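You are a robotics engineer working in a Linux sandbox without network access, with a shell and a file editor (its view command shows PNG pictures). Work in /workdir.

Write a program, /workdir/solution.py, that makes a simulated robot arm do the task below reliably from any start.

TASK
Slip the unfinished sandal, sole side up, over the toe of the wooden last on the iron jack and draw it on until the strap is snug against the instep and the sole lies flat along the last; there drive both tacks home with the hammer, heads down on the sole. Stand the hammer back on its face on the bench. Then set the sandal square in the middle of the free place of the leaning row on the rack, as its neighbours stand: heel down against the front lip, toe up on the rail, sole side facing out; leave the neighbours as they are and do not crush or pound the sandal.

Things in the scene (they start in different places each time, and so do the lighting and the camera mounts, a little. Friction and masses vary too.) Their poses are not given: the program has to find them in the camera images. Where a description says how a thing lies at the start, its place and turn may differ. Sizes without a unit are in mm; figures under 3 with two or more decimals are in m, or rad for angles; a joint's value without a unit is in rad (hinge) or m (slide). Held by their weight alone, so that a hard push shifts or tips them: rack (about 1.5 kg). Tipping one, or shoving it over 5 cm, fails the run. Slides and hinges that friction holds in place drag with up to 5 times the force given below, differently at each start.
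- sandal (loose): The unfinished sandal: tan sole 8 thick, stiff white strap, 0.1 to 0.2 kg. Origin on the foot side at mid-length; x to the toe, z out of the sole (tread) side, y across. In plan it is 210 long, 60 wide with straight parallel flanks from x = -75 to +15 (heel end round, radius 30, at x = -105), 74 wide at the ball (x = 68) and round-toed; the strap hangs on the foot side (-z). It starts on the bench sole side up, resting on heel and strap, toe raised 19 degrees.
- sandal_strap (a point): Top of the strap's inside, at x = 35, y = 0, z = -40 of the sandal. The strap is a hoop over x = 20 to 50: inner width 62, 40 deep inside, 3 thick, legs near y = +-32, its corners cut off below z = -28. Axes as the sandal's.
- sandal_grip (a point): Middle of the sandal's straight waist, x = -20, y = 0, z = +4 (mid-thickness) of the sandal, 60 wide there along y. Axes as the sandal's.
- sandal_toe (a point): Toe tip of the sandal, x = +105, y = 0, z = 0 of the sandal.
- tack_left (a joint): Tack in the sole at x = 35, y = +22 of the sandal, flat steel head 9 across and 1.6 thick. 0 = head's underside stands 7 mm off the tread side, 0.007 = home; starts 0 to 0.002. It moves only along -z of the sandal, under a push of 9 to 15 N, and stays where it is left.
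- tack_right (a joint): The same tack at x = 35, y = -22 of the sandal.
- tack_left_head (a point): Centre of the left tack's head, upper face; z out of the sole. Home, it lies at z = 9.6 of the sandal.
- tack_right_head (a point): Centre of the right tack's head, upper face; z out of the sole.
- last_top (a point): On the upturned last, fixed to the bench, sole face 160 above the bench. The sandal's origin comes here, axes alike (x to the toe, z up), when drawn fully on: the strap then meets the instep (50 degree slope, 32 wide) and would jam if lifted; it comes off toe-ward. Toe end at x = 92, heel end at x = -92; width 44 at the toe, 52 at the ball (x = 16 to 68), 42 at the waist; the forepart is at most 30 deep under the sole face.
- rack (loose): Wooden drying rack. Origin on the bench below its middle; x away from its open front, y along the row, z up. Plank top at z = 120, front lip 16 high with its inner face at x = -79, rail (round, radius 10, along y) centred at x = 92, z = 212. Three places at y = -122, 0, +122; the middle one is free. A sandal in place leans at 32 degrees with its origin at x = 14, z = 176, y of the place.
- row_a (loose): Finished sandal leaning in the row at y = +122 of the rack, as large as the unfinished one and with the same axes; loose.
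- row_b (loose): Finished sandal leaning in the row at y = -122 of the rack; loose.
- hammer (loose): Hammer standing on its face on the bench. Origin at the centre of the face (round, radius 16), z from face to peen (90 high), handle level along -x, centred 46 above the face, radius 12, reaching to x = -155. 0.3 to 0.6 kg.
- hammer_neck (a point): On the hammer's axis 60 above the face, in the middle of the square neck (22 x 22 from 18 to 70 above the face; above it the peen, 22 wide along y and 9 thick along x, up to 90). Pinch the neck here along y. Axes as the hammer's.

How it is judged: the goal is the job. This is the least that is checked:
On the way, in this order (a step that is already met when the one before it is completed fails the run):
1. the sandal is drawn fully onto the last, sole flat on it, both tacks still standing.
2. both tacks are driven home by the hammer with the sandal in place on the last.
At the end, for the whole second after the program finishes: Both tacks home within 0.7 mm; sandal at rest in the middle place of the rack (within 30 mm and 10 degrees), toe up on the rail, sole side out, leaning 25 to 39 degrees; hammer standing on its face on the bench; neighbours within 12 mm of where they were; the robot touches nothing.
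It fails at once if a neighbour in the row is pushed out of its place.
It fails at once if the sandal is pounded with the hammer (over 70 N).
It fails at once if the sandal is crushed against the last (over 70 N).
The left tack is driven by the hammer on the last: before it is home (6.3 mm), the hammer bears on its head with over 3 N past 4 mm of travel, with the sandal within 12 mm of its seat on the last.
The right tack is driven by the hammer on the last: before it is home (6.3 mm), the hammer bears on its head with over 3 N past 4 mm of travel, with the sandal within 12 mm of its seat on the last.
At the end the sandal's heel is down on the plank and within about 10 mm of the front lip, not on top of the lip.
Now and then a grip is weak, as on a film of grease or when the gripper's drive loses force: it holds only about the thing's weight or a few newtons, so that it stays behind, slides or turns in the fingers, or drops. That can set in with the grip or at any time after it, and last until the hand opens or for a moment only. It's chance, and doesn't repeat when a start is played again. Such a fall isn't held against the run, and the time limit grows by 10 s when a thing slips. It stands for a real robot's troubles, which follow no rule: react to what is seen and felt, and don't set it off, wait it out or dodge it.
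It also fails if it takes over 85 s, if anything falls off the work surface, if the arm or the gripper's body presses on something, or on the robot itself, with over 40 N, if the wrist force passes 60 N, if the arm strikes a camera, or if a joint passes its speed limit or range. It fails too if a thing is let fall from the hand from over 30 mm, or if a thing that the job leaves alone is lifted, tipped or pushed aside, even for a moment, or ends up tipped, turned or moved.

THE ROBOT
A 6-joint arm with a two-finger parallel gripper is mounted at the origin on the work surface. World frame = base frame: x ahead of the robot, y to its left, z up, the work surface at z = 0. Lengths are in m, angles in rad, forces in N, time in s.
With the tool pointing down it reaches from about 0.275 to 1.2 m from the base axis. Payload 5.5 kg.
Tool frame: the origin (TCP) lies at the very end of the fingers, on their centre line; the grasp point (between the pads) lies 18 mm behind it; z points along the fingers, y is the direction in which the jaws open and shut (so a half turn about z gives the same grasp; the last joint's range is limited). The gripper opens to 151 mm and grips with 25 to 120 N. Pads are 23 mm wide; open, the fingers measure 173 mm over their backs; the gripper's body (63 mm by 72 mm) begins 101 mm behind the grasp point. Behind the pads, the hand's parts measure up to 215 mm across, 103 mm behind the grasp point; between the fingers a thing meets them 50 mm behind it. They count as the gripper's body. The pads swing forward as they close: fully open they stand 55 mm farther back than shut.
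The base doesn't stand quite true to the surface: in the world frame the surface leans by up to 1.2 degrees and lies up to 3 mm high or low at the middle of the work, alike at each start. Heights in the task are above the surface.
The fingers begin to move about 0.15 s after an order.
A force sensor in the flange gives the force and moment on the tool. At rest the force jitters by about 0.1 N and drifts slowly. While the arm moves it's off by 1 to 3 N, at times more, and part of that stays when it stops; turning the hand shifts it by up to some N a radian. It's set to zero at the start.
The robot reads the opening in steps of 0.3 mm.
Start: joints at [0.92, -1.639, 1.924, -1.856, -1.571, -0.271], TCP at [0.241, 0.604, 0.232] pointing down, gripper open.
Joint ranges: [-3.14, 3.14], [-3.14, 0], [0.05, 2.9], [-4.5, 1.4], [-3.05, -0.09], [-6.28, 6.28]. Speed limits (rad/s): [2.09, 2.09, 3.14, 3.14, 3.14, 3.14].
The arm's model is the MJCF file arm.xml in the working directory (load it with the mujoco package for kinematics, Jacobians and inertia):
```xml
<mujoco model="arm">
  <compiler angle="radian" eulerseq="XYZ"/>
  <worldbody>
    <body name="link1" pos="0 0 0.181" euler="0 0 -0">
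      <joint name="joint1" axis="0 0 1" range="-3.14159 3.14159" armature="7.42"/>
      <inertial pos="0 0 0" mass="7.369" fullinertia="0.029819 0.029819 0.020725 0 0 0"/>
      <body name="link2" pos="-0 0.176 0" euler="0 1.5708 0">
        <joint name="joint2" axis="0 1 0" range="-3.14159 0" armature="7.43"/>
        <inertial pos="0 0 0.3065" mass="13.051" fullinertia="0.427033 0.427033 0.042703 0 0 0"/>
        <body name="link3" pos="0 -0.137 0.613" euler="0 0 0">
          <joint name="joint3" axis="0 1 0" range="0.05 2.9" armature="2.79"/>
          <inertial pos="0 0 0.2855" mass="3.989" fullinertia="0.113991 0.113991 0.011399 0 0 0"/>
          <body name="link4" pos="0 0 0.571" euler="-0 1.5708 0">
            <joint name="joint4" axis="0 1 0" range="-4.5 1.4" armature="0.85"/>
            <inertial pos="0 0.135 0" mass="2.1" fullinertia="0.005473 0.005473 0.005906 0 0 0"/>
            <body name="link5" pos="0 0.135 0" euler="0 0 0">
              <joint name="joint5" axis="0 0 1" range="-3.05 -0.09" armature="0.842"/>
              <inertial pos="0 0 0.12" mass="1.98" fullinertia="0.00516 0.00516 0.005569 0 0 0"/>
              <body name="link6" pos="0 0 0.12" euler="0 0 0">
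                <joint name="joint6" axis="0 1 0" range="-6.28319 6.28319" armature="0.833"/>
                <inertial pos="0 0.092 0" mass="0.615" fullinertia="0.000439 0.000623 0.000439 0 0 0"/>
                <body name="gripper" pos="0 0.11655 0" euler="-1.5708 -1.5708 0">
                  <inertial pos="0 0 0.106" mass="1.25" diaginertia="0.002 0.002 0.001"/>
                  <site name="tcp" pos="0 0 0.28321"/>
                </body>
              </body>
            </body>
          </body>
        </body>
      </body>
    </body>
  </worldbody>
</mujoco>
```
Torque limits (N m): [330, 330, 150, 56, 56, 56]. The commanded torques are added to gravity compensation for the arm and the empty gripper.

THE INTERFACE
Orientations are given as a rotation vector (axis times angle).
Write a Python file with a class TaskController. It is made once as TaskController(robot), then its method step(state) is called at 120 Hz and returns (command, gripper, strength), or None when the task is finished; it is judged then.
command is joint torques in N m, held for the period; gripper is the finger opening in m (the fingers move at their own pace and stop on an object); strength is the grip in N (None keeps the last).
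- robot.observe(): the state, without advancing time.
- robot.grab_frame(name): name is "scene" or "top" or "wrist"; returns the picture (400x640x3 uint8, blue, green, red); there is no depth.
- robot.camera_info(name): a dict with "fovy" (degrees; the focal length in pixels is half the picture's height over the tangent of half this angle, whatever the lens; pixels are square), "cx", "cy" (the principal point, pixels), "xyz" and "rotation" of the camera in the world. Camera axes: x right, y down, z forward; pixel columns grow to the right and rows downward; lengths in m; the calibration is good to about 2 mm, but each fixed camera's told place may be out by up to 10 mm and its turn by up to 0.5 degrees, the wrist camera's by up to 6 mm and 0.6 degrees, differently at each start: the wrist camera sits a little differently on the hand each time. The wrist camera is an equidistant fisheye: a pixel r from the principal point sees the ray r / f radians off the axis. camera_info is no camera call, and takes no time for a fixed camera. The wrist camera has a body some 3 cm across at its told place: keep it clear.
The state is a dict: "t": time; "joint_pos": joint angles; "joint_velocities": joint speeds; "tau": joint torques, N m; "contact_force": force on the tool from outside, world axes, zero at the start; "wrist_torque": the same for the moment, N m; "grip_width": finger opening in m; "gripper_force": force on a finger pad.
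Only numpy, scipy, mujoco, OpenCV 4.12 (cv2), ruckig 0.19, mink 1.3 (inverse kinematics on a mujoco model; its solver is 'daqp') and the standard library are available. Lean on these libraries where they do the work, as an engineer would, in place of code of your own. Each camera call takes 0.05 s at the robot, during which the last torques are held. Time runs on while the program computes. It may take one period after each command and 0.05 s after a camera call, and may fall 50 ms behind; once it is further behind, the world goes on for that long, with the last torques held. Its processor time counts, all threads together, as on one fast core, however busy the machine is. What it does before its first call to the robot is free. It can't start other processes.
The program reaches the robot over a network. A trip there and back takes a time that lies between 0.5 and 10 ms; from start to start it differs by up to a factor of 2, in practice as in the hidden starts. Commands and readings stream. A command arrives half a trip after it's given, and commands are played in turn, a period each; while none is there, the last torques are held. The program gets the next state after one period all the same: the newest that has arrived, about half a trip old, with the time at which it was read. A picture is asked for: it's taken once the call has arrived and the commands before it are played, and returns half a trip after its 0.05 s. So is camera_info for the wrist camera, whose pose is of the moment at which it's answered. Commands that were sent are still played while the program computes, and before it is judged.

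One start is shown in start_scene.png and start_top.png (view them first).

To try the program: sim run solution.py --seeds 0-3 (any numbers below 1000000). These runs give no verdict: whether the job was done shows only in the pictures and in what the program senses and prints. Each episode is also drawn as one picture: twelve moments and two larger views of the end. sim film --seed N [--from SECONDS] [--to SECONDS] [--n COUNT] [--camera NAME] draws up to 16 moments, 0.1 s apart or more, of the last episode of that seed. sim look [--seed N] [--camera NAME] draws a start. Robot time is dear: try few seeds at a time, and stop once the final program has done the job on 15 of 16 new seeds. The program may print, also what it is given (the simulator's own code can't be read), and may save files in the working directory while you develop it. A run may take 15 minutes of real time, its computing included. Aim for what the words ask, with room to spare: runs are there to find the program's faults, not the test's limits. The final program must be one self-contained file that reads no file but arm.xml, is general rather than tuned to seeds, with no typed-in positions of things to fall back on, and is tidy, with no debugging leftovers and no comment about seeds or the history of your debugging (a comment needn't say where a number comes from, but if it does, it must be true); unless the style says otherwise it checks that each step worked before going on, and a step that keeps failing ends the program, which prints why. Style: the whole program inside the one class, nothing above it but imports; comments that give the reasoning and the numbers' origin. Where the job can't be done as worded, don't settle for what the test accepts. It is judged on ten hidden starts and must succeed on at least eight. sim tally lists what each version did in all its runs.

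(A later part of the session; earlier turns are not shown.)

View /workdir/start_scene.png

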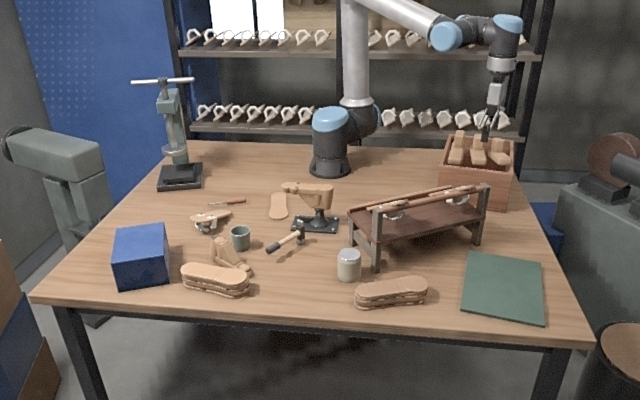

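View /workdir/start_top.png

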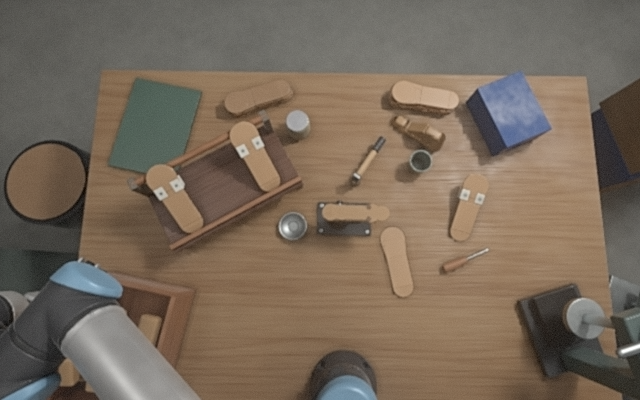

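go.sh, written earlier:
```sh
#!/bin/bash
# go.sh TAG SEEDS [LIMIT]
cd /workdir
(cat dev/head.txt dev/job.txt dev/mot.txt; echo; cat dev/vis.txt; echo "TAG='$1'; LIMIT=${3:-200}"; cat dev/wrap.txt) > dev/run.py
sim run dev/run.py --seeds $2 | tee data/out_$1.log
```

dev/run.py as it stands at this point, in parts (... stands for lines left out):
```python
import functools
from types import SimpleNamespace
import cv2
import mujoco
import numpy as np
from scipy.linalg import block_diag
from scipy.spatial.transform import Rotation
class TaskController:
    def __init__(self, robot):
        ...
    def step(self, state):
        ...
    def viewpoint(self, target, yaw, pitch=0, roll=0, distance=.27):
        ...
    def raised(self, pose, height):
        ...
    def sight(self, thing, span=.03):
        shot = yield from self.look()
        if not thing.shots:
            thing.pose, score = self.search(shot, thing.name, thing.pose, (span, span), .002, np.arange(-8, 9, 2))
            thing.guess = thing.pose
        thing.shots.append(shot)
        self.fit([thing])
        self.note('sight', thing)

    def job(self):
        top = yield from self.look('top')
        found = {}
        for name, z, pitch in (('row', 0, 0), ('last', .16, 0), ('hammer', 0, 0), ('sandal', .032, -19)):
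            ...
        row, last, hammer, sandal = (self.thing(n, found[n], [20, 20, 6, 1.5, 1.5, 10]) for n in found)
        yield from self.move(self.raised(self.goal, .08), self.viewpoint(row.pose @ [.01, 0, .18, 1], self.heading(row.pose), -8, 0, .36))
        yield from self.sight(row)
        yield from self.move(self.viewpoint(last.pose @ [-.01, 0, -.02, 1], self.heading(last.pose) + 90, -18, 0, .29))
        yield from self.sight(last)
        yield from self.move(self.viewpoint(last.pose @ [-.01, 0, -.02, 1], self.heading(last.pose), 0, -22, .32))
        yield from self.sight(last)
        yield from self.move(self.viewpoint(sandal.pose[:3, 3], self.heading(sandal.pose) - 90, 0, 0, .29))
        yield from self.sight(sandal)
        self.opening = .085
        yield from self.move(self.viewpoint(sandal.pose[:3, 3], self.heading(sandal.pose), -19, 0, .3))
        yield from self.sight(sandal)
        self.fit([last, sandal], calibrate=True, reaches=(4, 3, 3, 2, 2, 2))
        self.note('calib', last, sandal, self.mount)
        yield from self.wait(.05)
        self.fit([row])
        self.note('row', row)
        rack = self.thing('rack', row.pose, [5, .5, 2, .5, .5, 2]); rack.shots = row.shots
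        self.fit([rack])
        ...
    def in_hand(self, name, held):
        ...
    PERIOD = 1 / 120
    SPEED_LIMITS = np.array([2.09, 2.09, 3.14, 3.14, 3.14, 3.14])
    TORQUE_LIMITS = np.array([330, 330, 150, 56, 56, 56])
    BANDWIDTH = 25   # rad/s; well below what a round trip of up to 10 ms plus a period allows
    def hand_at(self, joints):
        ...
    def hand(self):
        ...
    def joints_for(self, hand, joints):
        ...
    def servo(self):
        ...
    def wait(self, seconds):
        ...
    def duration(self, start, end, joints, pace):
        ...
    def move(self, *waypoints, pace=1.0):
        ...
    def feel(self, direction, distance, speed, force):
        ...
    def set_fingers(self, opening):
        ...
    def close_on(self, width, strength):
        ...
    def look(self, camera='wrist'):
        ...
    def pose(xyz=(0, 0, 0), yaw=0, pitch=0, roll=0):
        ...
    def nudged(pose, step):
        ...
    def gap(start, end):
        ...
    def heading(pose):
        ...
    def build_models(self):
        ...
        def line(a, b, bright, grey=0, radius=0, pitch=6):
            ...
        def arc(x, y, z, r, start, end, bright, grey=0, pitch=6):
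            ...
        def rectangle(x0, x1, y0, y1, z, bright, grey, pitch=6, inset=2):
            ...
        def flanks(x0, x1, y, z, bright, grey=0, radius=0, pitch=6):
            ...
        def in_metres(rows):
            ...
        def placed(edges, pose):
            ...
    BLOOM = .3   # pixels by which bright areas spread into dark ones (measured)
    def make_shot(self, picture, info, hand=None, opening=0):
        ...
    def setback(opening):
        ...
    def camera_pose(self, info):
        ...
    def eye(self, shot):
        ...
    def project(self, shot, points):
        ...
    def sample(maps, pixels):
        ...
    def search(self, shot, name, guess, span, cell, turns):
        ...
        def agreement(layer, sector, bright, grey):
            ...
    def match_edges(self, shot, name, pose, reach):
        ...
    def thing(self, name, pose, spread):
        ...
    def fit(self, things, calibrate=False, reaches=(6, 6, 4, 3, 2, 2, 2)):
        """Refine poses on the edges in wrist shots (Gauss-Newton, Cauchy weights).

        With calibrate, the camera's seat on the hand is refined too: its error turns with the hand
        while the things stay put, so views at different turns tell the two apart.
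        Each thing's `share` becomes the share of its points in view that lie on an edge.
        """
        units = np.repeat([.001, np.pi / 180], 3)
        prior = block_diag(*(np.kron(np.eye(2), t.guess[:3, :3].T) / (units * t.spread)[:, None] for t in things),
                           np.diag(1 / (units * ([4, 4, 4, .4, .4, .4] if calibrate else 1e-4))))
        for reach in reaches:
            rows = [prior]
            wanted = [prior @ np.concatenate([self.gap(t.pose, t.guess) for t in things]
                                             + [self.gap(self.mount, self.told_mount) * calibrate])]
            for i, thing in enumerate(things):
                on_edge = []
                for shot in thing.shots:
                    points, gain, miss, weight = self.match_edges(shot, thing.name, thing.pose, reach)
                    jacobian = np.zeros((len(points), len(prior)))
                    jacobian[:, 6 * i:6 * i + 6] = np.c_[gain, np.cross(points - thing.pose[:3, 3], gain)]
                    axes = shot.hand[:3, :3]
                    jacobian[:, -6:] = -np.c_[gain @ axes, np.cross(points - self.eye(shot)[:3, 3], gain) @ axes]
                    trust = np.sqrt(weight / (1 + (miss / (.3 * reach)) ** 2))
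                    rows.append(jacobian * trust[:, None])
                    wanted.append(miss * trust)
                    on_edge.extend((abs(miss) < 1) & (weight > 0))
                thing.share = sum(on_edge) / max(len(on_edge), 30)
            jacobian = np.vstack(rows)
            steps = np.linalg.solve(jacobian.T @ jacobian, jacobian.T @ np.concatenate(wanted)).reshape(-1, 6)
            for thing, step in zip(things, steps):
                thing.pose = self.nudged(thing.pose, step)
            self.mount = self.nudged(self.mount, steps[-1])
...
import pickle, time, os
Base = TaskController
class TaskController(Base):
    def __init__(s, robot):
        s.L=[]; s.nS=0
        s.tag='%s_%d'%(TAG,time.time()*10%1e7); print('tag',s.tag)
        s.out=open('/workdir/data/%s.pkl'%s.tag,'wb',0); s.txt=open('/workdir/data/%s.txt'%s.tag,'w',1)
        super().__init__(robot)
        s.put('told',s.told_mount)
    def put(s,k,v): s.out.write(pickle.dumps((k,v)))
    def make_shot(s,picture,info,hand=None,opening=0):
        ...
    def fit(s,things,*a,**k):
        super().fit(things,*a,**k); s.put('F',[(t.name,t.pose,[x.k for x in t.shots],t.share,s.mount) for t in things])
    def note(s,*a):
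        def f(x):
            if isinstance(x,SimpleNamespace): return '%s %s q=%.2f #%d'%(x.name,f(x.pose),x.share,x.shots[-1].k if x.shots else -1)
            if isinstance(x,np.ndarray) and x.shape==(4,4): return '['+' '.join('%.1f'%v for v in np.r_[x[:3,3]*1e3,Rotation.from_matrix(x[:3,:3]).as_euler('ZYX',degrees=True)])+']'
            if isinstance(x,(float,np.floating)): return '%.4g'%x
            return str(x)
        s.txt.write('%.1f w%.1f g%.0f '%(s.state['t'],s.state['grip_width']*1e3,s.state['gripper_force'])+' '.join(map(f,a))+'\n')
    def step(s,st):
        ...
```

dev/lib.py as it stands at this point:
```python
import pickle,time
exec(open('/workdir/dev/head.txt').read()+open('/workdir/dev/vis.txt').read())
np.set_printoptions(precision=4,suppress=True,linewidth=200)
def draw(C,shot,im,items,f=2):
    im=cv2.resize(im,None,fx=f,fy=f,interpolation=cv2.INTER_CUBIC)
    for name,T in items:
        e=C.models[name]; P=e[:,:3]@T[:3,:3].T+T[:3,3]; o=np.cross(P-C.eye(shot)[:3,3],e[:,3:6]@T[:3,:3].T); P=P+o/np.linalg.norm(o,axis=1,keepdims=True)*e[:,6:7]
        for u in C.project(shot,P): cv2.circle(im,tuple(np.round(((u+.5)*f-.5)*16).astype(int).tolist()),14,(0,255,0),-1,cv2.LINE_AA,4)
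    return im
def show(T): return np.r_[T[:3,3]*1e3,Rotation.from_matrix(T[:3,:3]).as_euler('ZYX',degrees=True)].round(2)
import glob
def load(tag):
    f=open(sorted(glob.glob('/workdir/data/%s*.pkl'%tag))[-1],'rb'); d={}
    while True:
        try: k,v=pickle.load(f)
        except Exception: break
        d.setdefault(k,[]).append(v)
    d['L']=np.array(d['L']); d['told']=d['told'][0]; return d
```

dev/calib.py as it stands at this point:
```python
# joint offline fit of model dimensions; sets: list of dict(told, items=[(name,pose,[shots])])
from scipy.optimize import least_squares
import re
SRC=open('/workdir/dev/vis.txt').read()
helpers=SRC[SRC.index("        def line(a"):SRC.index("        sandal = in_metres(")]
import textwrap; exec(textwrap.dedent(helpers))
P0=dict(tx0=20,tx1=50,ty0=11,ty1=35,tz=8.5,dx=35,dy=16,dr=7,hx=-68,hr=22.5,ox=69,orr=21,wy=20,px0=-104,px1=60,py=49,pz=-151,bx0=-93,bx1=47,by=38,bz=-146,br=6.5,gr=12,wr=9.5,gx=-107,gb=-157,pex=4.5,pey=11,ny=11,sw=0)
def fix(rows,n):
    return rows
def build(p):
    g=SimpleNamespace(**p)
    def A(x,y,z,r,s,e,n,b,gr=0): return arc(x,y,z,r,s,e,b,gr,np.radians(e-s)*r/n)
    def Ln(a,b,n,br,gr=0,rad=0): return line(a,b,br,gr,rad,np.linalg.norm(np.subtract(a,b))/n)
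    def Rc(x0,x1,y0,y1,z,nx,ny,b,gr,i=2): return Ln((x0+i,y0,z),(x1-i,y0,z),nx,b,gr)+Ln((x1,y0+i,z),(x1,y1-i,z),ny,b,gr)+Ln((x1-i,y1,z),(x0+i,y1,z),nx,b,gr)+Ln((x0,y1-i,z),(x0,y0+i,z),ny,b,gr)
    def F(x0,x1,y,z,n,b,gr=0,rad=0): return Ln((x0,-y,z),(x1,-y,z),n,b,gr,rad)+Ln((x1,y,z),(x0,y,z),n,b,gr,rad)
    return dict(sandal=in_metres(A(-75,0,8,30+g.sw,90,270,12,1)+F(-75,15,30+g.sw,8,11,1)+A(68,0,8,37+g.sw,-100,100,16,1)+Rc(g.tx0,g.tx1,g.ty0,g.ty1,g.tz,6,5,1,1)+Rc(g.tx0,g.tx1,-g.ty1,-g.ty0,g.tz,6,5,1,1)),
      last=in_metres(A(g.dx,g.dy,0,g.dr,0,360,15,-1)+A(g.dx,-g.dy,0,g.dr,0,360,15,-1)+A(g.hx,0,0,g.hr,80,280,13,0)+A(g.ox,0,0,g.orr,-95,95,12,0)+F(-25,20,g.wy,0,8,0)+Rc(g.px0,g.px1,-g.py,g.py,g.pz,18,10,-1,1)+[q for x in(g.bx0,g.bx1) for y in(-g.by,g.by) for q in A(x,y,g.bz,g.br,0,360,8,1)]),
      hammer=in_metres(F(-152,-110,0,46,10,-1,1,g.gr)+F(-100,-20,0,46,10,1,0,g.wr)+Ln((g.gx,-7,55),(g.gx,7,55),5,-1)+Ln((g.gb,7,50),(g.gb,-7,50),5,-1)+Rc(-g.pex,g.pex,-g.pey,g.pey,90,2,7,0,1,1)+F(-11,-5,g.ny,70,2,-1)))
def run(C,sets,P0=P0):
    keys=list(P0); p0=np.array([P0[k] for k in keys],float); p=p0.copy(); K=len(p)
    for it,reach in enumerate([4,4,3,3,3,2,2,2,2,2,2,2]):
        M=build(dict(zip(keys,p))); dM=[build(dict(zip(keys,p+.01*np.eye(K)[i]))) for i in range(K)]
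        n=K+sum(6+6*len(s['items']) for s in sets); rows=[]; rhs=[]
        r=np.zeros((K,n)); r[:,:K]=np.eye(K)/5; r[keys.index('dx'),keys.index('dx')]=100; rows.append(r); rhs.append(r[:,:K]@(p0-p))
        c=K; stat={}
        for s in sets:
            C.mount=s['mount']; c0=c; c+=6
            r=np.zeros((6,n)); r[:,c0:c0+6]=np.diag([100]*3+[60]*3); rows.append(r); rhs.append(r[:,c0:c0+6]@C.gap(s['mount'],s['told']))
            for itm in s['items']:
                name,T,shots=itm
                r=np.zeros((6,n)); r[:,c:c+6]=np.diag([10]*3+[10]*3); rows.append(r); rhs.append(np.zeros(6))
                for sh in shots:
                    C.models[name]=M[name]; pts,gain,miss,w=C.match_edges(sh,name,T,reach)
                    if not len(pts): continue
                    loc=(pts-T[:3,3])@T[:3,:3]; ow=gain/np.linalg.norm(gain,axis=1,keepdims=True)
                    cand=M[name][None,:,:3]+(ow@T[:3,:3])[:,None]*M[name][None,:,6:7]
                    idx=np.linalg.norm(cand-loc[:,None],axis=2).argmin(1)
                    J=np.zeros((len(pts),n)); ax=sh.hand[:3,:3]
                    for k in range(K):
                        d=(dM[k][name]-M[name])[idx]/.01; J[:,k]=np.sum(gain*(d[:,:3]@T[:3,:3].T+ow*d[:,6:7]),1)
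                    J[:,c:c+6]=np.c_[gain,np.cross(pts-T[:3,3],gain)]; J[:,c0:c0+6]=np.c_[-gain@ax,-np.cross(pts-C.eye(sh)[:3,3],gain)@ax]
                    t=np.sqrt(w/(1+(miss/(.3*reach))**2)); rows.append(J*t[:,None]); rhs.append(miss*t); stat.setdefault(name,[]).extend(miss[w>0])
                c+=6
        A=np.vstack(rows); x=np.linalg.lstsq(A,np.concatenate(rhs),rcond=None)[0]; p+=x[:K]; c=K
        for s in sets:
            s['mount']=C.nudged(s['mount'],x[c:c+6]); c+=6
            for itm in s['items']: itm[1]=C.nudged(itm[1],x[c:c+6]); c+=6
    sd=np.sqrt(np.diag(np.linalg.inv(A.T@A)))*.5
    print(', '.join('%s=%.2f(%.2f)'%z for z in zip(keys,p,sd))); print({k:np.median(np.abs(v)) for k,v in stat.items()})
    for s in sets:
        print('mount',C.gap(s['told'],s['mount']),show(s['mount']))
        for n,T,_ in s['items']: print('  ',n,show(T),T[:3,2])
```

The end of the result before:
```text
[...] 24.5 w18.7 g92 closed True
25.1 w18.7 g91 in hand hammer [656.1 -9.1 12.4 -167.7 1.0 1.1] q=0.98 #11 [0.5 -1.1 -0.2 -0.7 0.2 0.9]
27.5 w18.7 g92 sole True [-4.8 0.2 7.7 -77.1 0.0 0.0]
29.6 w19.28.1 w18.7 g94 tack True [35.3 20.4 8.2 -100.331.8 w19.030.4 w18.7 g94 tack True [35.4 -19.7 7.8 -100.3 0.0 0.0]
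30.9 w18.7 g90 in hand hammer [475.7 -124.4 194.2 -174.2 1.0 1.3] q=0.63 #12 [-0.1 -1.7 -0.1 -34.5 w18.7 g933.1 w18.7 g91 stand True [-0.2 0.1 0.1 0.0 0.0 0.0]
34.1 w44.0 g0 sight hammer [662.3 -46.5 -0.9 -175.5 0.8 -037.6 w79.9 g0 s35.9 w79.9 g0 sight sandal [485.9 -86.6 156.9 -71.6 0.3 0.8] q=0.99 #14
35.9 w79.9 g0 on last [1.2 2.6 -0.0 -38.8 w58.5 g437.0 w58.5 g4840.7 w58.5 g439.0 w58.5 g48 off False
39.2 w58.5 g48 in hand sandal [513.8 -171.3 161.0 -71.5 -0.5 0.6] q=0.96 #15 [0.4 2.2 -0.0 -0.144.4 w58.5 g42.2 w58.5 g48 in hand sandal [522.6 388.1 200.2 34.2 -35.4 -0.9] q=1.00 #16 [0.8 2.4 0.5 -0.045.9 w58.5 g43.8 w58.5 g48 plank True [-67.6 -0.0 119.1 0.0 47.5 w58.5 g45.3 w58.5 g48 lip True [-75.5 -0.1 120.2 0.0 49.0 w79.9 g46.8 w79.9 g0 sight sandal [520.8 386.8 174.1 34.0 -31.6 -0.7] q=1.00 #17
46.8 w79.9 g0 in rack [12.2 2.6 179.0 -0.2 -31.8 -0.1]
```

```bash
cd /workdir; rm data/b_*; python3 - <<'E'
s=open('dev/wrap.txt').read()
s=s.replace("""        s.tag='%s_%d'%(TAG,time.time()*10%1e7); print('tag',s.tag)
        s.out=open('/workdir/data/%s.pkl'%s.tag,'wb',0); s.txt=open('/workdir/data/%s.txt'%s.tag,'w',1)
        super().__init__(robot)
""","""        super().__init__(robot)
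        s.tag='%s_%05d'%(TAG,s.cameras['top']['cx']*1e5%1e5); print('tag',s.tag)
        s.out=open('/workdir/data/%s.pkl'%s.tag,'wb',0); s.txt=open('/workdir/data/%s.txt'%s.tag,'w',1)
""")
s=s.replace("    def note(s","    def calibrate(s,things):\n        super().calibrate(things); s.put('F',[(t.name,t.pose,[x.k for x in t.shots],t.share,s.mount) for t in things])\n    def note(s") if 0 else s
open('dev/wrap.txt','w').write(s)
s=open('dev/vis.txt').read()
s=s.replace("""        for reach in reaches:
            rows = [prior]""","""        for turn, reach in enumerate(reaches):
            rows = [prior]""")
s=s.replace("""                    points, gain, miss, weight = self.match_edges(shot, thing.name, thing.pose, reach)
""","""                    # Uncalibrated views disagree by more than the reach, so each starts from its own fit.
                    start = shot.own_fit if calibrate and turn == 0 else thing.pose
                    points, gain, miss, weight = self.match_edges(shot, thing.name, start, reach)
                    trust = np.sqrt(weight / (1 + (miss / (.3 * reach)) ** 2))
                    shift = thing.pose @ np.linalg.inv(start) - np.eye(4)
                    miss = miss - np.sum(gain * (points @ shift[:3, :3].T + shift[:3, 3]), axis=1)
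""").replace("""                    trust = np.sqrt(weight / (1 + (miss / (.3 * reach)) ** 2))
                    rows.append""","                    rows.append")
open('dev/vis.txt','w').write(s)
s=open('dev/job.txt').read()
a=s.index("        if not thing.shots:"); b=s.index("    def job(")
s=s[:a]+"""        pose, score = self.search(shot, thing.name, thing.pose, (span, span), .002, np.arange(-8, 9, 2))
        alone = self.thing(thing.name, pose, thing.spread)
        alone.shots.append(shot)
        self.fit([alone])
        thing.pose = shot.own_fit = alone.pose
        thing.guess = pose
        thing.shots.append(shot)
        self.note('sight', alone, score)

"""+s[b:]
s=s.replace("reaches=(4, 3, 3, 2, 2, 2)","reaches=(2, 3, 2, 2, 2)")
open('dev/job.txt','w').write(s)
E
dev/go.sh c 3-6; tail -n 60 data/c_*.txt
```

```text
seed 3: ran (49.03 s, 0.86 s of it while the program computed)
  peaks (forces smoothed over 0.04 s; joint_speed as a share of its limit): {'wrist_N': 32.03, 'joint_speed': 0.67}
  printed:
    tag c_27986
seed 4: stopped at 8.42 s: the arm or the gripper's body pressed on something with over 40 N (gripper body on last_jack_c0) (8.42 s, 0.83 s of it while the program computed)
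  peaks (forces smoothed over 0.04 s; joint_speed as a share of its limit): {'wrist_N': 50.5, 'joint_speed': 0.7}
  printed:
    tag c_27986
seed 5: ran (48.06 s, 0.84 s of it while the program computed)
  peaks (forces smoothed over 0.04 s; joint_speed as a share of its limit): {'wrist_N': 25.35, 'joint_speed': 0.68}
  printed:
    tag c_27986
seed 6: ran (48.52 s, 0.84 s of it while the program computed)
  peaks (forces smoothed over 0.04 s; joint_speed as a share of its limit): {'wrist_N': 22.92, 'joint_speed': 0.65}
  printed:
    tag c_27986
seed 3 drawn, picture: /workdir/pics/film_9_3.png
seed 4 drawn, picture: /workdir/pics/film_9_4.png
seed 5 drawn, picture: /workdir/pics/film_9_5.png
seed 6 drawn, picture: /workdir/pics/film_9_6.png
4 run
0.3 w150.0 g0 top row [570.0 376.0 0.0 32.0 0.0 0.0] 0.8486
0.8 w150.0 g0 top last [506.0 -100.0 160.0 -96.0 0.0 0.0] 0.5376
1.0 w150.0 g0 top hammer [630.0 -28.0 0.0 180.0 0.0 0.0] 0.7632
1.1 w150.0 g0 top sandal [502.0 -332.0 32.0 -24.0 -19.0 0.0] 0.9162.22.8 w150.0 g0 sight row [497.9 332.7 -11.2 30.9 -0.5 -0.3] q=0.92 #1 0.544.8 w150.0 g0 sight last [506.2 -99.8 159.4 -95.3 0.4 0.0] q=0.55 #2 0.452
7.6 w150.0 g0 sight last [508.6 -98.6 157.8 -95.1 0.9 2.1] q=0.81 #3 0.5315
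8.7 w150.0 g0 sight sandal [503.0 -327.2 32.2 -25.6 -19.8 0.3] q=1.00 #4 0.9338
10.8 w84.9 g0 sight sandal [500.8 -327.9 31.5 -25.6 -19.4 0.4] q=1.00 #5 0.9233
10.8 w84.9 g0 calib last [508.1 -100.1 156.8 -94.9 0.4 1.3] q=0.69 #3 sandal [502.5 -328.7 30.8 -25.6 -19.7 0.4] q=1.00 #5 [81.2 -4.4 -221.3 90.0 0.4 -17.5]
10.8 w84.9 g0 row row [577.3 375.6 -5.2 32.7 0.0 -0.7] q=0.79 #1
10.8 w84.9 g0 rack rack [577.1 375.6 -4.6 32.7 0.1 -0.8] q=0.89 #1
12.1 w58.5 g47 closed True
12.8 w58.5 g48 in hand sandal [502.6 -328.6 58.8 -25.7 -20.7 0.6] q=1.00 #6 [-0.1 -0.1 -1.6 -0.1 -1.0 0.1]115.1 w58.2 g48 in hand sandal [500.2 -187.7 159.0 -95.2 -0.4 1.6] q=1.00 #7 [-0.2 -0.3 -1.3 -0.2 -0.8 016.917.1 w58.2 g48 thread False [9.8 -0.0 4.0 -0.0 0.017.7 w517.8 w58.5 g49 down True [9.8 0.1 0.9 -0.0 -018.9 w5819.1 w58.2 g48 seat True [-1.3 -0.0 0.9 -0.0 -020.4 w79.20.6 w79.9 g0 sight sandal [507.5 -100.0 157.2 -95.1 0.4 1.1] q=1.00 #8 0.8163
20.6 w79.9 g0 on last [-0.1 -0.6 0.4 -0.1 0.0 -0.2]
20.6 w79.9 g0 hammer local [-81.2 111.5 -0.1 -85.1 21.6 w79.921.6 w79.9 g0 sight hammer [636.4 -26.5 -0.2 -180.0 1.3 -0.3] q=022.3 w44.0 g0 sight hammer [621.3 8.7 -3.0 -170.6 1.1 0.0] q=0.87 #10 0.7543
23.4 w19.0 g92 closed True
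24.0 w19.0 g90 24.0 w18.7 g91 in hand hammer [633.8 -26.5 13.9 -179.5 1.4 -0.8] q=0.70 #11 [1.0 0.6 0.2 26.4 w19.0 g9226.4 w18.7 g92 sole True [-4.9 0.2 8.1 -28.5 w19.0 g9528.5 w18.7 g95 tack True [35.3 20.4 9.3 -30.7 w19.0 g9530.5 w18.7 g95 tack True [35.2 -19.5 9.4 -31.2 w18.7 g9131.1 w18.7 g91 in hand hammer [483.8 -132.3 195.2 179.4 1.7 0.6] q=0.70 #12 [1.0 -1.1 -0.2 33.4 w19.0 g9233.2 w18.7 g92 stand True [-0.4 -0.0 0.34.4 w44.0 g0 s34.2 w44.0 g0 sight hammer [636.1 -26.5 -0.9 -179.8 1.3 -0.3] q=36.5 w79.9 g0 si36.2 w79.9 g0 sight sandal [507.5 -99.9 157.1 -95.1 0.3 1.2] q=0.98 #14 0.8936
36.2 w79.9 g0 on last [-0.2 -0.6 0.37.7 w58.5 g48 clo37.4 w58.39.6 w58.5 g48 off False
39.9 w58.5 g48 in hand sandal [487.5 -143.7 158.0 -98.0 0.5 0.8] q=0.92 #15 [-0.3 0.9 -0.3 0.1 0.1 -0.3]
43.4 w58.5 g48 in hand sandal [512.5 328.1 197.9 40.5 -36.7 -1.6] q=0.88 #16 [0.5 0.9 -0.8 0.1 -0.7 -0.2]
44.7 w58.5 g48 plank True [-67.6 -0.1 120.9 0.0 -35.1 -0.0]
46.2 w58.5 g48 lip True [-75.5 -0.1 122.0 0.0 -35.1 -0.0]
47.7 w79.9 g0 sight sandal [513.2 327.6 170.8 40.3 -32.3 -0.7] q=0.85 #17 0.5004
47.7 w79.9 g0 in rack [14.6 0.5 176.7 0.0 -31.3 0.6]
0.8 0.2 -32.9 -0.3]
```

```bash
cd /workdir; sed -i "s/s.cameras\['top'\]\['cx'\]\*1e5%1e5/s.cameras['top']['xyz'][0]*1e7%1e5/" dev/wrap.txt; rm data/c_*; sim film --seed 4 --from 2 --to 8.4 --n 12
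```

View /workdir/pics/film_9_4.png

View /workdir/pics/film_9_3.png

```text
picture: /workdir/pics/part_1_4.png
```

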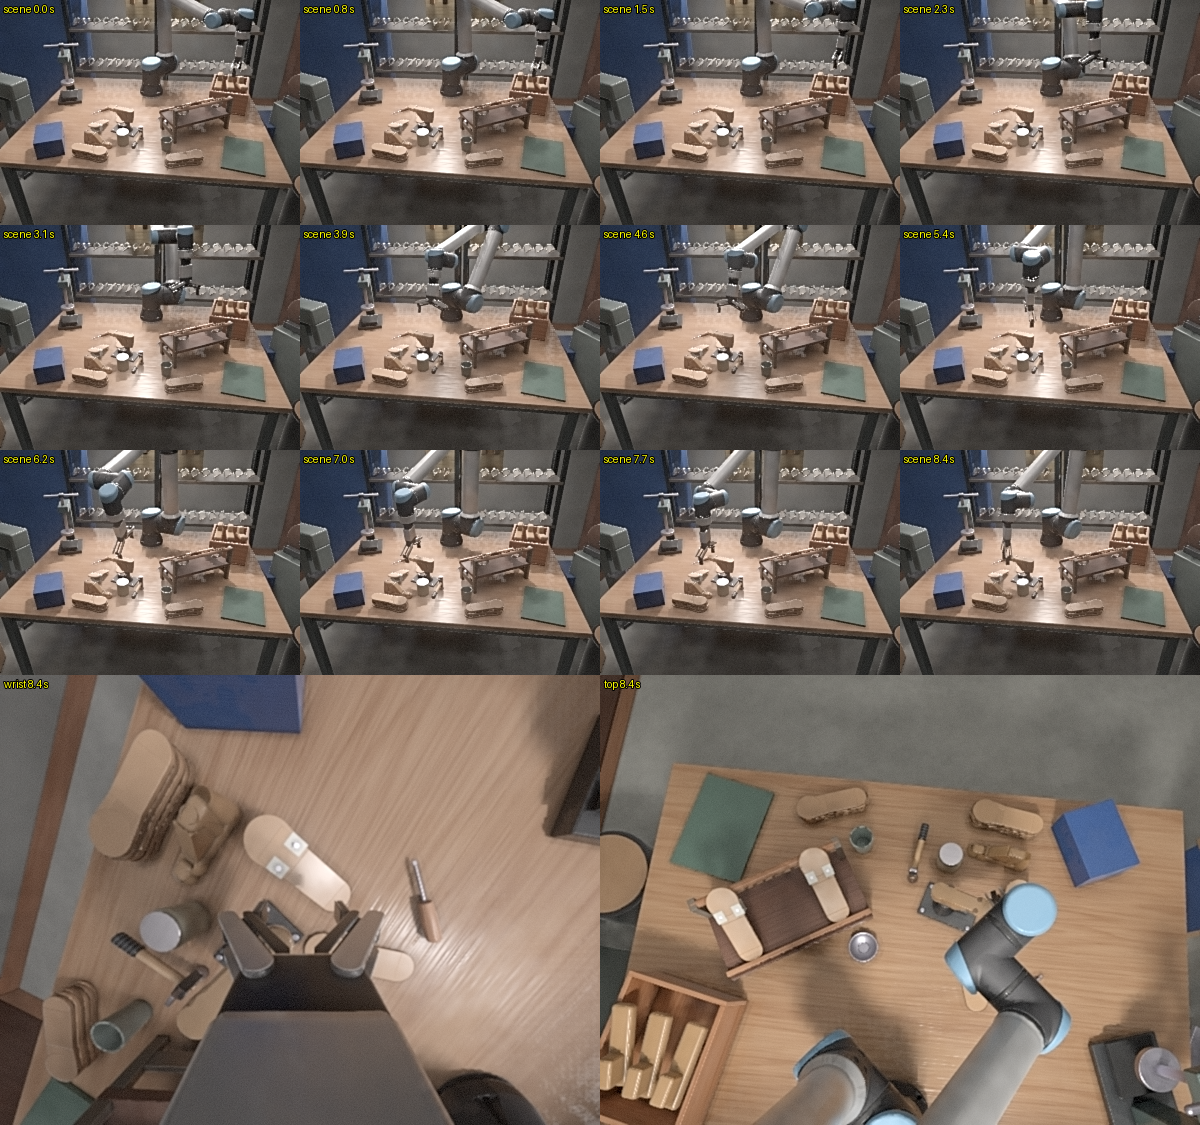

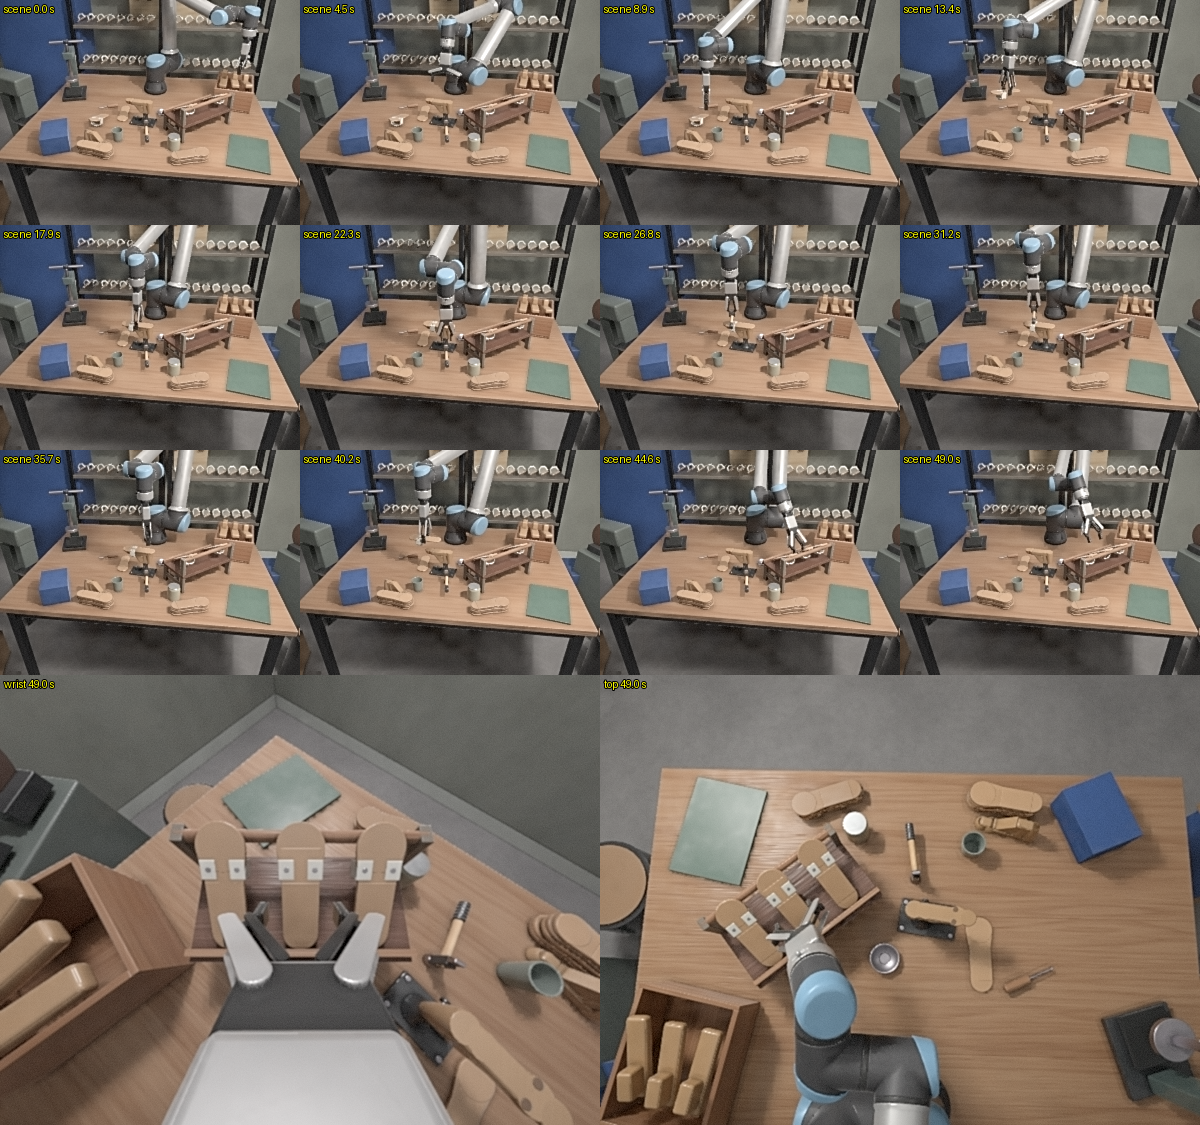

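```bash
cd /workdir; python3 - <<'E'
s=open('dev/job.txt').read()
s=s.replace("self.heading(sandal.pose) - 90, 0, 0, .29)","self.heading(sandal.pose) - 90, 0, 0, .35)").replace("self.opening = .085","self.opening = .076")
s=s.replace("yield from self.move(self.viewpoint(sandal.pose[:3, 3], self.heading(sandal.pose), -19, 0, .3))","yield from self.move(self.viewpoint(sandal.pose[:3, 3], self.heading(sandal.pose), -19, 0, .36))")
open('dev/job.txt','w').write(s)
E
dev/go.sh d 4,7,8,9 ; tail -n 60 data/d_*.txt
```

```text
seed 4: stopped at 10.01 s: the arm or the gripper's body pressed on something with over 40 N (gripper body on last_jack_c0) (10.01 s, 0.75 s of it while the program computed)
  peaks (forces smoothed over 0.04 s; joint_speed as a share of its limit): {'wrist_N': 53.15, 'joint_speed': 0.7}
  printed:
    tag d_16756
seed 7: ran (48.89 s, 0.81 s of it while the program computed)
  peaks (forces smoothed over 0.04 s; joint_speed as a share of its limit): {'wrist_N': 34.92, 'joint_speed': 0.7}
  printed:
    tag d_59285
seed 8: ran (48.14 s, 0.81 s of it while the program computed)
  peaks (forces smoothed over 0.04 s; joint_speed as a share of its limit): {'wrist_N': 23.47, 'joint_speed': 0.7}
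  printed:
    tag d_37827
seed 9: ran (48.81 s, 0.83 s of it while the program computed)
  peaks (forces smoothed over 0.04 s; joint_speed as a share of its limit): {'wrist_N': 27.63, 'joint_speed': 0.7}
  printed:
    tag d_46693
seed 4 drawn, picture: /workdir/pics/film_13_4.png
seed 7 drawn, picture: /workdir/pics/film_13_7.png
seed 8 drawn, picture: /workdir/pics/film_13_8.png
seed 9 drawn, picture: /workdir/pics/film_13_9.png
4 run
==> data/d_16756.txt <==
0.3 w150.0 g0 top row [494.0 328.0 0.0 32.0 0.0 0.0] 0.8172
0.7 w150.0 g0 top last [562.0 -124.0 160.0 -108.0 0.0 0.0] 0.5393
0.8 w150.0 g0 top hammer [650.0 12.0 0.0 172.0 0.0 0.0] 0.7484
1.0 w150.0 g0 top sandal [562.0 -276.0 32.0 -12.0 -19.0 -0.0] 0.9129
2.7 w150.0 g0 sight row [497.9 332.7 -11.3 30.9 -0.5 -0.3] q=0.93 #1 0.5874
4.2 w150.0 g0 sight last [573.4 -126.5 150.1 -106.1 1.0 0.4] q=0.66 #2 0.4799
6.5 w150.0 g0 sight last [568.5 -126.6 148.6 -106.9 1.4 2.5] q=0.74 #3 0.4825
7.4 w150.0 g0 sight sandal [572.5 -277.1 23.5 -11.4 -19.9 0.0] q=1.00 #4 0.8719
9.6 w76.0 g0 sight sandal [573.0 -276.2 24.0 -11.3 -19.4 0.1] q=0.99 #5 0.8965
9.6 w76.0 g0 calib last [571.0 -125.9 153.8 -106.5 0.5 1.4] q=0.69 #3 sandal [571.8 -276.7 26.5 -11.4 -19.7 0.1] q=0.99 #5 [77.7 -4.6 -225.9 90.1 0.5 -17.3]
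9.6 w76.0 g0 row row [500.4 331.4 -8.3 30.7 -1.1 -0.8] q=0.92 #1
9.6 w76.0 g0 rack rack [500.4 331.4 -8.5 30.8 -1.2 -0.9] q=0.81 #1

==> data/d_37827.txt <==
0.3 w150.0 g0 top row [530.0 372.0 0.0 32.0 0.0 0.0] 0.8927
0.7 w150.0 g0 top last [562.0 -104.0 160.0 -80.0 0.0 0.0] 0.579
0.9 w150.0 g0 top hammer [678.0 -84.0 0.0 164.0 0.0 0.0] 0.7338
1.0 w150.0 g0 top sandal [434.0 -292.0 32.0 0.0 -19.0 0.0] 0.9054
2.6 w150.0 g0 sight row [528.0 378.0 -1.3 32.9 -1.5 -0.8] q=0.94 #1 0.7962
4.6 w150.0 g0 sight last [558.9 -95.5 157.6 -78.4 -0.1 1.0] q=0.70 #2 0.5119
7.2 w150.0 g0 sight last [562.5 -94.7 155.1 -78.8 0.3 1.7] q=0.62 #3 0.5901
8.5 w150.0 g0 sight sandal [434.9 -285.3 28.2 -0.9 -19.8 0.3] q=1.00 #4 0.9327
10.8 w76.0 g0 sight sandal [431.1 -286.5 27.4 -0.8 -19.9 0.6] q=1.00 #5 0.9382
10.8 w76.0 g0 calib last [561.8 -96.4 155.5 -78.6 -0.1 1.2] q=0.67 #3 sandal [433.7 -287.7 26.7 -0.7 -20.1 0.5] q=1.00 #5 [82.2 -1.1 -220.8 89.9 0.0 -17.6]
10.8 w76.0 g0 row row [531.6 378.8 -2.9 32.9 -1.8 -0.8] q=0.94 #1
10.8 w76.0 g0 rack rack [531.8 378.9 -3.4 33.0 -1.9 -0.9] q=0.91 #1
12.2 w58.5 g47 closed True
12.8 w58.5 g49 in hand sandal [433.7 -286.4 51.8 -0.9 -18.5 0.6] q=1.00 #6 [-1.3 0.9 -4.3 -0.2 1.6 0.1]
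15.7 w58.5 g49 in hand sandal [579.8 -181.4 156.1 -78.8 2.3 1.2] q=1.00 #7 [-1.2 0.9 -3.7 -0.3 2.4 0.0]
17.7 w58.5 g49 thread False [9.9 -0.0 4.0 -0.0 -0.0 0.0]
18.3 w58.5 g50 down True [9.9 0.1 1.8 -0.0 -0.0 0.0]
19.4 w58.5 g49 seat True [-0.1 0.1 1.9 -0.0 -0.1 0.0]
20.9 w79.9 g0 sight sandal [561.2 -96.6 154.6 -78.7 -0.4 0.6] q=0.98 #8 0.8208
20.9 w79.9 g0 on last [0.1 -0.6 -0.9 -0.1 -0.3 -0.6]
20.9 w79.9 g0 hammer local [10.5 113.1 2.0 -117.4 -1.1 0.5]
21.8 w79.9 g0 sight hammer [678.3 -78.5 -2.2 165.5 1.1 -0.4] q=0.71 #9 0.8802
22.5 w44.0 g0 sight hammer [677.2 -78.4 -2.3 165.8 1.2 -0.3] q=0.63 #10 0.7634
23.6 w19.0 g92 closed True
24.2 w19.0 g90 in hand hammer [675.5 -78.4 12.0 166.6 1.3 -0.7] q=0.79 #11 [1.1 0.5 0.0 0.8 0.2 -0.4]
26.5 w19.0 g91 sole True [-4.9 0.2 7.8 -115.5 0.0 0.0]
28.6 w19.0 g95 tack True [35.3 20.4 9.0 -115.5 0.1 0.0]
30.7 w19.0 g95 tack True [35.3 -19.6 9.0 -115.5 0.1 0.0]
31.3 w19.0 g91 in hand hammer [547.5 -135.4 194.1 166.6 1.4 -0.8] q=0.77 #12 [1.1 0.5 0.0 0.8 0.2 -0.4]
33.4 w19.0 g92 stand True [-0.2 0.0 0.1 -0.0 0.0 0.0]
34.4 w44.0 g0 sight hammer [677.9 -79.4 -2.8 166.2 1.1 -0.2] q=0.58 #13 0.7602
35.9 w79.9 g0 sight sandal [561.9 -96.6 155.1 -78.8 -0.2 1.1] q=0.98 #14 0.9126
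35.9 w79.9 g0 on last [0.2 0.1 -0.4 -0.2 -0.1 -0.1]
37.1 w58.5 g49 closed True
39.1 w58.2 g50 off False
39.3 w58.2 g50 in hand sandal [581.1 -185.0 156.1 -78.8 0.6 1.1] q=1.00 #15 [-0.5 1.3 -3.9 -0.2 0.8 -0.1]
42.4 w58.2 g48 in hand sandal [537.1 387.4 198.1 33.5 -36.5 -1.1] q=0.98 #16 [-0.5 1.3 -3.7 -0.1 0.3 -0.1]
43.6 w58.2 g49 plank True [-67.6 -0.1 121.9 0.0 -35.1 -0.0]
45.4 w58.2 g48 lip True [-77.0 -0.1 123.3 0.0 -35.1 -0.0]
46.8 w79.9 g0 sight sandal [536.8 386.7 172.4 33.1 -32.3 0.4] q=1.00 #17 0.7378
46.8 w79.9 g0 in rack [14.2 1.2 175.5 -0.3 -30.4 1.4]

==> data/d_46693.txt <==
0.3 w150.0 g0 top row [506.0 344.0 0.0 40.0 0.0 0.0] 0.798
0.7 w150.0 g0 top last [550.0 -116.0 160.0 -80.0 0.0 0.0] 0.5494
0.9 w150.0 g0 top hammer [610.0 52.0 0.0 -148.0 0.0 0.0] 0.6108
1.1 w150.0 g0 top sandal [490.0 -312.0 32.0 4.0 -19.0 0.0] 0.8812
2.8 w150.0 g0 sight row [501.2 337.7 -4.7 40.8 -0.8 -0.9] q=0.85 #1 0.6976
4.7 w150.0 g0 sight last [542.0 -123.0 158.2 -78.7 0.1 1.2] q=0.80 #2 0.4567
7.3 w150.0 g0 sight last [540.5 -121.9 158.5 -78.9 -0.0 1.8] q=0.82 #3 0.5184
8.3 w150.0 g0 sight sandal [477.6 -319.3 29.5 6.5 -19.9 -0.2] q=1.00 #4 0.903
10.6 w76.0 g0 sight sandal [480.2 -320.4 29.7 6.4 -20.3 -0.2] q=1.00 #5 0.9078
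10.6 w76.0 g0 calib last [541.4 -120.5 154.8 -78.8 -0.2 1.4] q=0.83 #3 sandal [479.9 -318.2 26.8 6.5 -20.2 -0.2] q=1.00 #5 [80.0 -5.8 -219.4 89.9 0.2 -17.8]
10.6 w76.0 g0 row row [500.1 338.8 -8.1 40.8 -0.9 -1.1] q=0.85 #1
10.6 w76.0 g0 rack rack [499.9 338.7 -7.0 40.7 -0.8 -1.1] q=0.80 #1
12.0 w58.5 g47 closed True
12.6 w58.5 g48 in hand sandal [479.1 -317.1 54.7 6.4 -20.5 -0.1] q=1.00 #6 [-0.9 0.7 -1.3 -0.0 -0.4 0.0]
15.4 w58.5 g48 in hand sandal [558.7 -205.5 158.0 -79.0 0.1 1.4] q=0.77 #7 [-1.3 0.5 -1.2 -0.2 0.3 -0.1]
17.4 w58.5 g48 thread False [9.8 -0.0 4.0 0.0 0.0 -0.0]
18.2 w58.5 g48 down True [9.9 0.1 -0.0 -0.0 -0.0 0.0]
19.4 w58.5 g48 seat True [-0.5 0.1 0.1 -0.0 -0.1 0.0]
20.9 w79.9 g0 sight sandal [540.9 -120.4 153.3 -79.0 -0.2 2.6] q=0.99 #8 0.7895
20.9 w79.9 g0 on last [-0.2 -0.5 -1.5 -0.2 -0.0 1.1]
20.9 w79.9 g0 hammer local [-156.4 97.0 3.2 -69.2 -1.3 -0.7]
22.1 w79.9 g0 sight hammer [600.0 50.3 -3.4 -147.5 1.3 0.6] q=0.50 #9 0.6571
22.8 w44.0 g0 sight hammer [599.2 49.9 -3.8 -147.2 1.2 0.6] q=0.46 #10 0.5817
23.9 w19.0 g92 closed True
24.5 w18.7 g96 in hand hammer [596.2 50.0 10.1 -147.1 1.5 1.2] q=0.56 #11 [2.0 -0.9 -0.1 0.1 0.4 0.7]
26.7 w18.7 g97 sole True [-4.7 0.1 10.1 -68.2 -0.0 0.0]
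28.7 w18.7 g100 tack True [35.6 20.5 10.6 -68.2 0.0 0.1]
30.6 w18.7 g100 tack True [35.6 -19.5 10.6 -68.2 0.0 0.1]
31.2 w18.7 g96 in hand hammer [526.1 -159.5 194.7 -147.1 1.6 1.3] q=0.53 #12 [2.0 -0.7 -0.1 0.0 0.4 0.6]
33.2 w18.7 g97 stand True [-0.1 0.2 2.3 0.0 -0.0 0.0]
34.2 w44.0 g0 sight hammer [595.2 48.5 -4.0 -147.6 1.2 0.5] q=0.42 #13 0.5892
36.4 w79.9 g0 sight sandal [541.7 -120.4 153.9 -79.0 -0.2 1.5] q=0.94 #14 0.7564
36.4 w79.9 g0 on last [-0.1 0.3 -0.9 -0.2 -0.0 0.1]
37.6 w58.5 g48 closed True
39.5 w58.5 g48 off False
39.8 w58.5 g48 in hand sandal [559.9 -207.7 157.7 -79.0 -0.1 1.3] q=0.83 #15 [-0.8 1.3 -1.4 -0.2 0.1 -0.1]
43.0 w58.5 g48 in hand sandal [504.9 350.0 197.1 41.6 -36.1 -1.6] q=1.00 #16 [-0.2 1.4 -0.2 0.1 -0.3 -0.2]
44.5 w58.5 g48 plank True [-67.7 -0.1 119.1 0.0 -35.0 -0.0]
46.0 w58.5 g48 lip True [-75.2 -0.1 120.5 0.0 -35.1 -0.0]
47.5 w79.9 g0 sight sandal [505.2 349.4 170.5 41.4 -32.4 0.2] q=0.99 #17 0.7331
47.5 w79.9 g0 in rack [13.4 1.2 177.4 -0.0 -31.7 1.5]

==> data/d_59285.txt <==
0.3 w150.0 g0 top row [510.0 388.0 0.0 40.0 0.0 0.0] 0.7627
0.7 w150.0 g0 top last [522.0 -12.0 160.0 -100.0 0.0 0.0] 0.4564
0.9 w150.0 g0 top hammer [638.0 -20.0 0.0 164.0 0.0 0.0] 0.7642
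1.1 w150.0 g0 top sandal [530.0 -356.0 32.0 20.0 -19.0 0.0] 0.7975
2.6 w150.0 g0 sight row [509.4 390.3 -3.3 39.8 -0.7 -0.5] q=0.82 #1 0.7812
4.1 w150.0 g0 sight last [518.3 -9.7 154.9 -100.8 0.2 0.1] q=0.76 #2 0.502
6.6 w150.0 g0 sight last [521.8 -10.9 154.9 -101.4 1.2 1.6] q=0.77 #3 0.5342
8.0 w150.0 g0 sight sandal [529.9 -351.1 29.0 21.5 -19.4 -0.3] q=0.99 #4 0.8283
10.0 w76.0 g0 sight sandal [525.4 -352.7 28.5 21.8 -19.2 -0.5] q=0.91 #5 0.8142
10.0 w76.0 g0 calib last [519.2 -11.8 154.4 -101.1 0.3 1.1] q=0.76 #3 sandal [528.5 -353.9 28.1 21.5 -19.3 -0.9] q=0.95 #5 [79.9 -1.7 -221.7 90.2 0.3 -17.3]
10.1 w76.0 g0 row row [514.6 390.8 -4.1 39.5 -1.3 -0.7] q=0.82 #1
10.1 w76.0 g0 rack rack [514.8 390.9 -5.6 39.5 -1.5 -0.9] q=1.00 #1
11.4 w58.5 g47 closed True
12.0 w58.5 g48 in hand sandal [527.2 -353.0 57.3 21.4 -19.8 -1.0] q=0.98 #6 [-0.7 0.8 -0.1 -0.1 -0.5 -0.2]
15.3 w58.5 g48 in hand sandal [503.4 -97.1 157.7 -101.0 -0.1 1.1] q=1.00 #7 [-1.3 0.8 -0.4 0.1 -0.4 -0.0]
17.4 w58.5 g48 thread False [9.7 -0.0 3.9 0.0 0.0 -0.0]
18.1 w58.5 g48 down True [9.8 0.1 0.8 0.0 0.0 0.0]
19.3 w58.5 g48 seat True [-0.1 0.1 0.9 -0.0 -0.2 0.0]
20.7 w79.9 g0 sight sandal [519.3 -11.5 154.5 -101.3 0.2 1.1] q=1.00 #8 0.8355
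20.7 w79.9 g0 on last [-0.3 -0.0 0.2 -0.3 -0.1 -0.1]
20.7 w79.9 g0 hammer local [-14.1 115.0 3.2 -94.9 -1.1 0.4]
21.7 w79.9 g0 sight hammer [640.8 -18.4 -3.3 163.1 1.1 -0.4] q=0.74 #9 0.8535
22.4 w44.0 g0 sight hammer [640.0 -16.7 -3.5 162.9 1.1 -0.4] q=0.81 #10 0.7588
23.5 w19.0 g92 closed True
24.1 w19.0 g90 in hand hammer [639.6 -14.8 10.6 161.7 1.2 0.9] q=0.88 #11 [0.4 -1.6 -0.1 -1.2 0.2 1.3]
26.4 w19.0 g92 sole True [-5.0 0.2 7.7 -95.8 0.0 0.0]
28.6 w19.0 g94 tack True [35.1 20.6 8.7 -95.8 0.1 0.0]
30.7 w19.0 g94 tack True [35.1 -19.4 8.7 -95.8 0.1 0.0]
31.2 w19.0 g90 in hand hammer [493.2 -40.5 192.3 161.8 1.3 0.9] q=0.86 #12 [0.4 -1.7 -0.1 -1.0 0.2 1.3]
33.4 w19.0 g92 stand True [-0.2 -0.0 0.0 0.0 0.0 0.0]
34.4 w44.0 g0 sight hammer [640.8 -14.5 -4.0 161.2 1.0 -0.5] q=0.82 #13 0.7536
36.3 w79.9 g0 sight sandal [519.9 -11.9 154.7 -101.3 0.3 1.2] q=1.00 #14 0.8869
36.3 w79.9 g0 on last [-0.1 0.7 0.3 -0.2 0.1 0.1]
37.5 w58.5 g49 closed True
39.4 w58.5 g48 off False
39.7 w58.5 g48 in hand sandal [503.6 -100.0 157.3 -100.9 0.4 0.9] q=1.00 #15 [-0.5 1.6 -0.6 0.1 0.2 -0.2]
43.3 w58.5 g48 in hand sandal [518.6 400.1 199.0 40.1 -36.7 -1.4] q=0.98 #16 [0.3 1.3 -0.1 -0.0 -0.1 -0.2]
44.6 w58.5 g48 plank True [-67.8 -0.0 120.4 0.0 -35.0 -0.0]
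46.1 w58.5 g48 lip True [-75.3 -0.1 121.7 0.0 -35.1 -0.0]
47.6 w79.9 g0 sight sandal [520.0 400.0 171.4 39.8 -32.9 -0.5] q=0.99 #17 0.6801
47.6 w79.9 g0 in rack [14.6 0.8 176.7 -0.3 -31.4 0.6]
```

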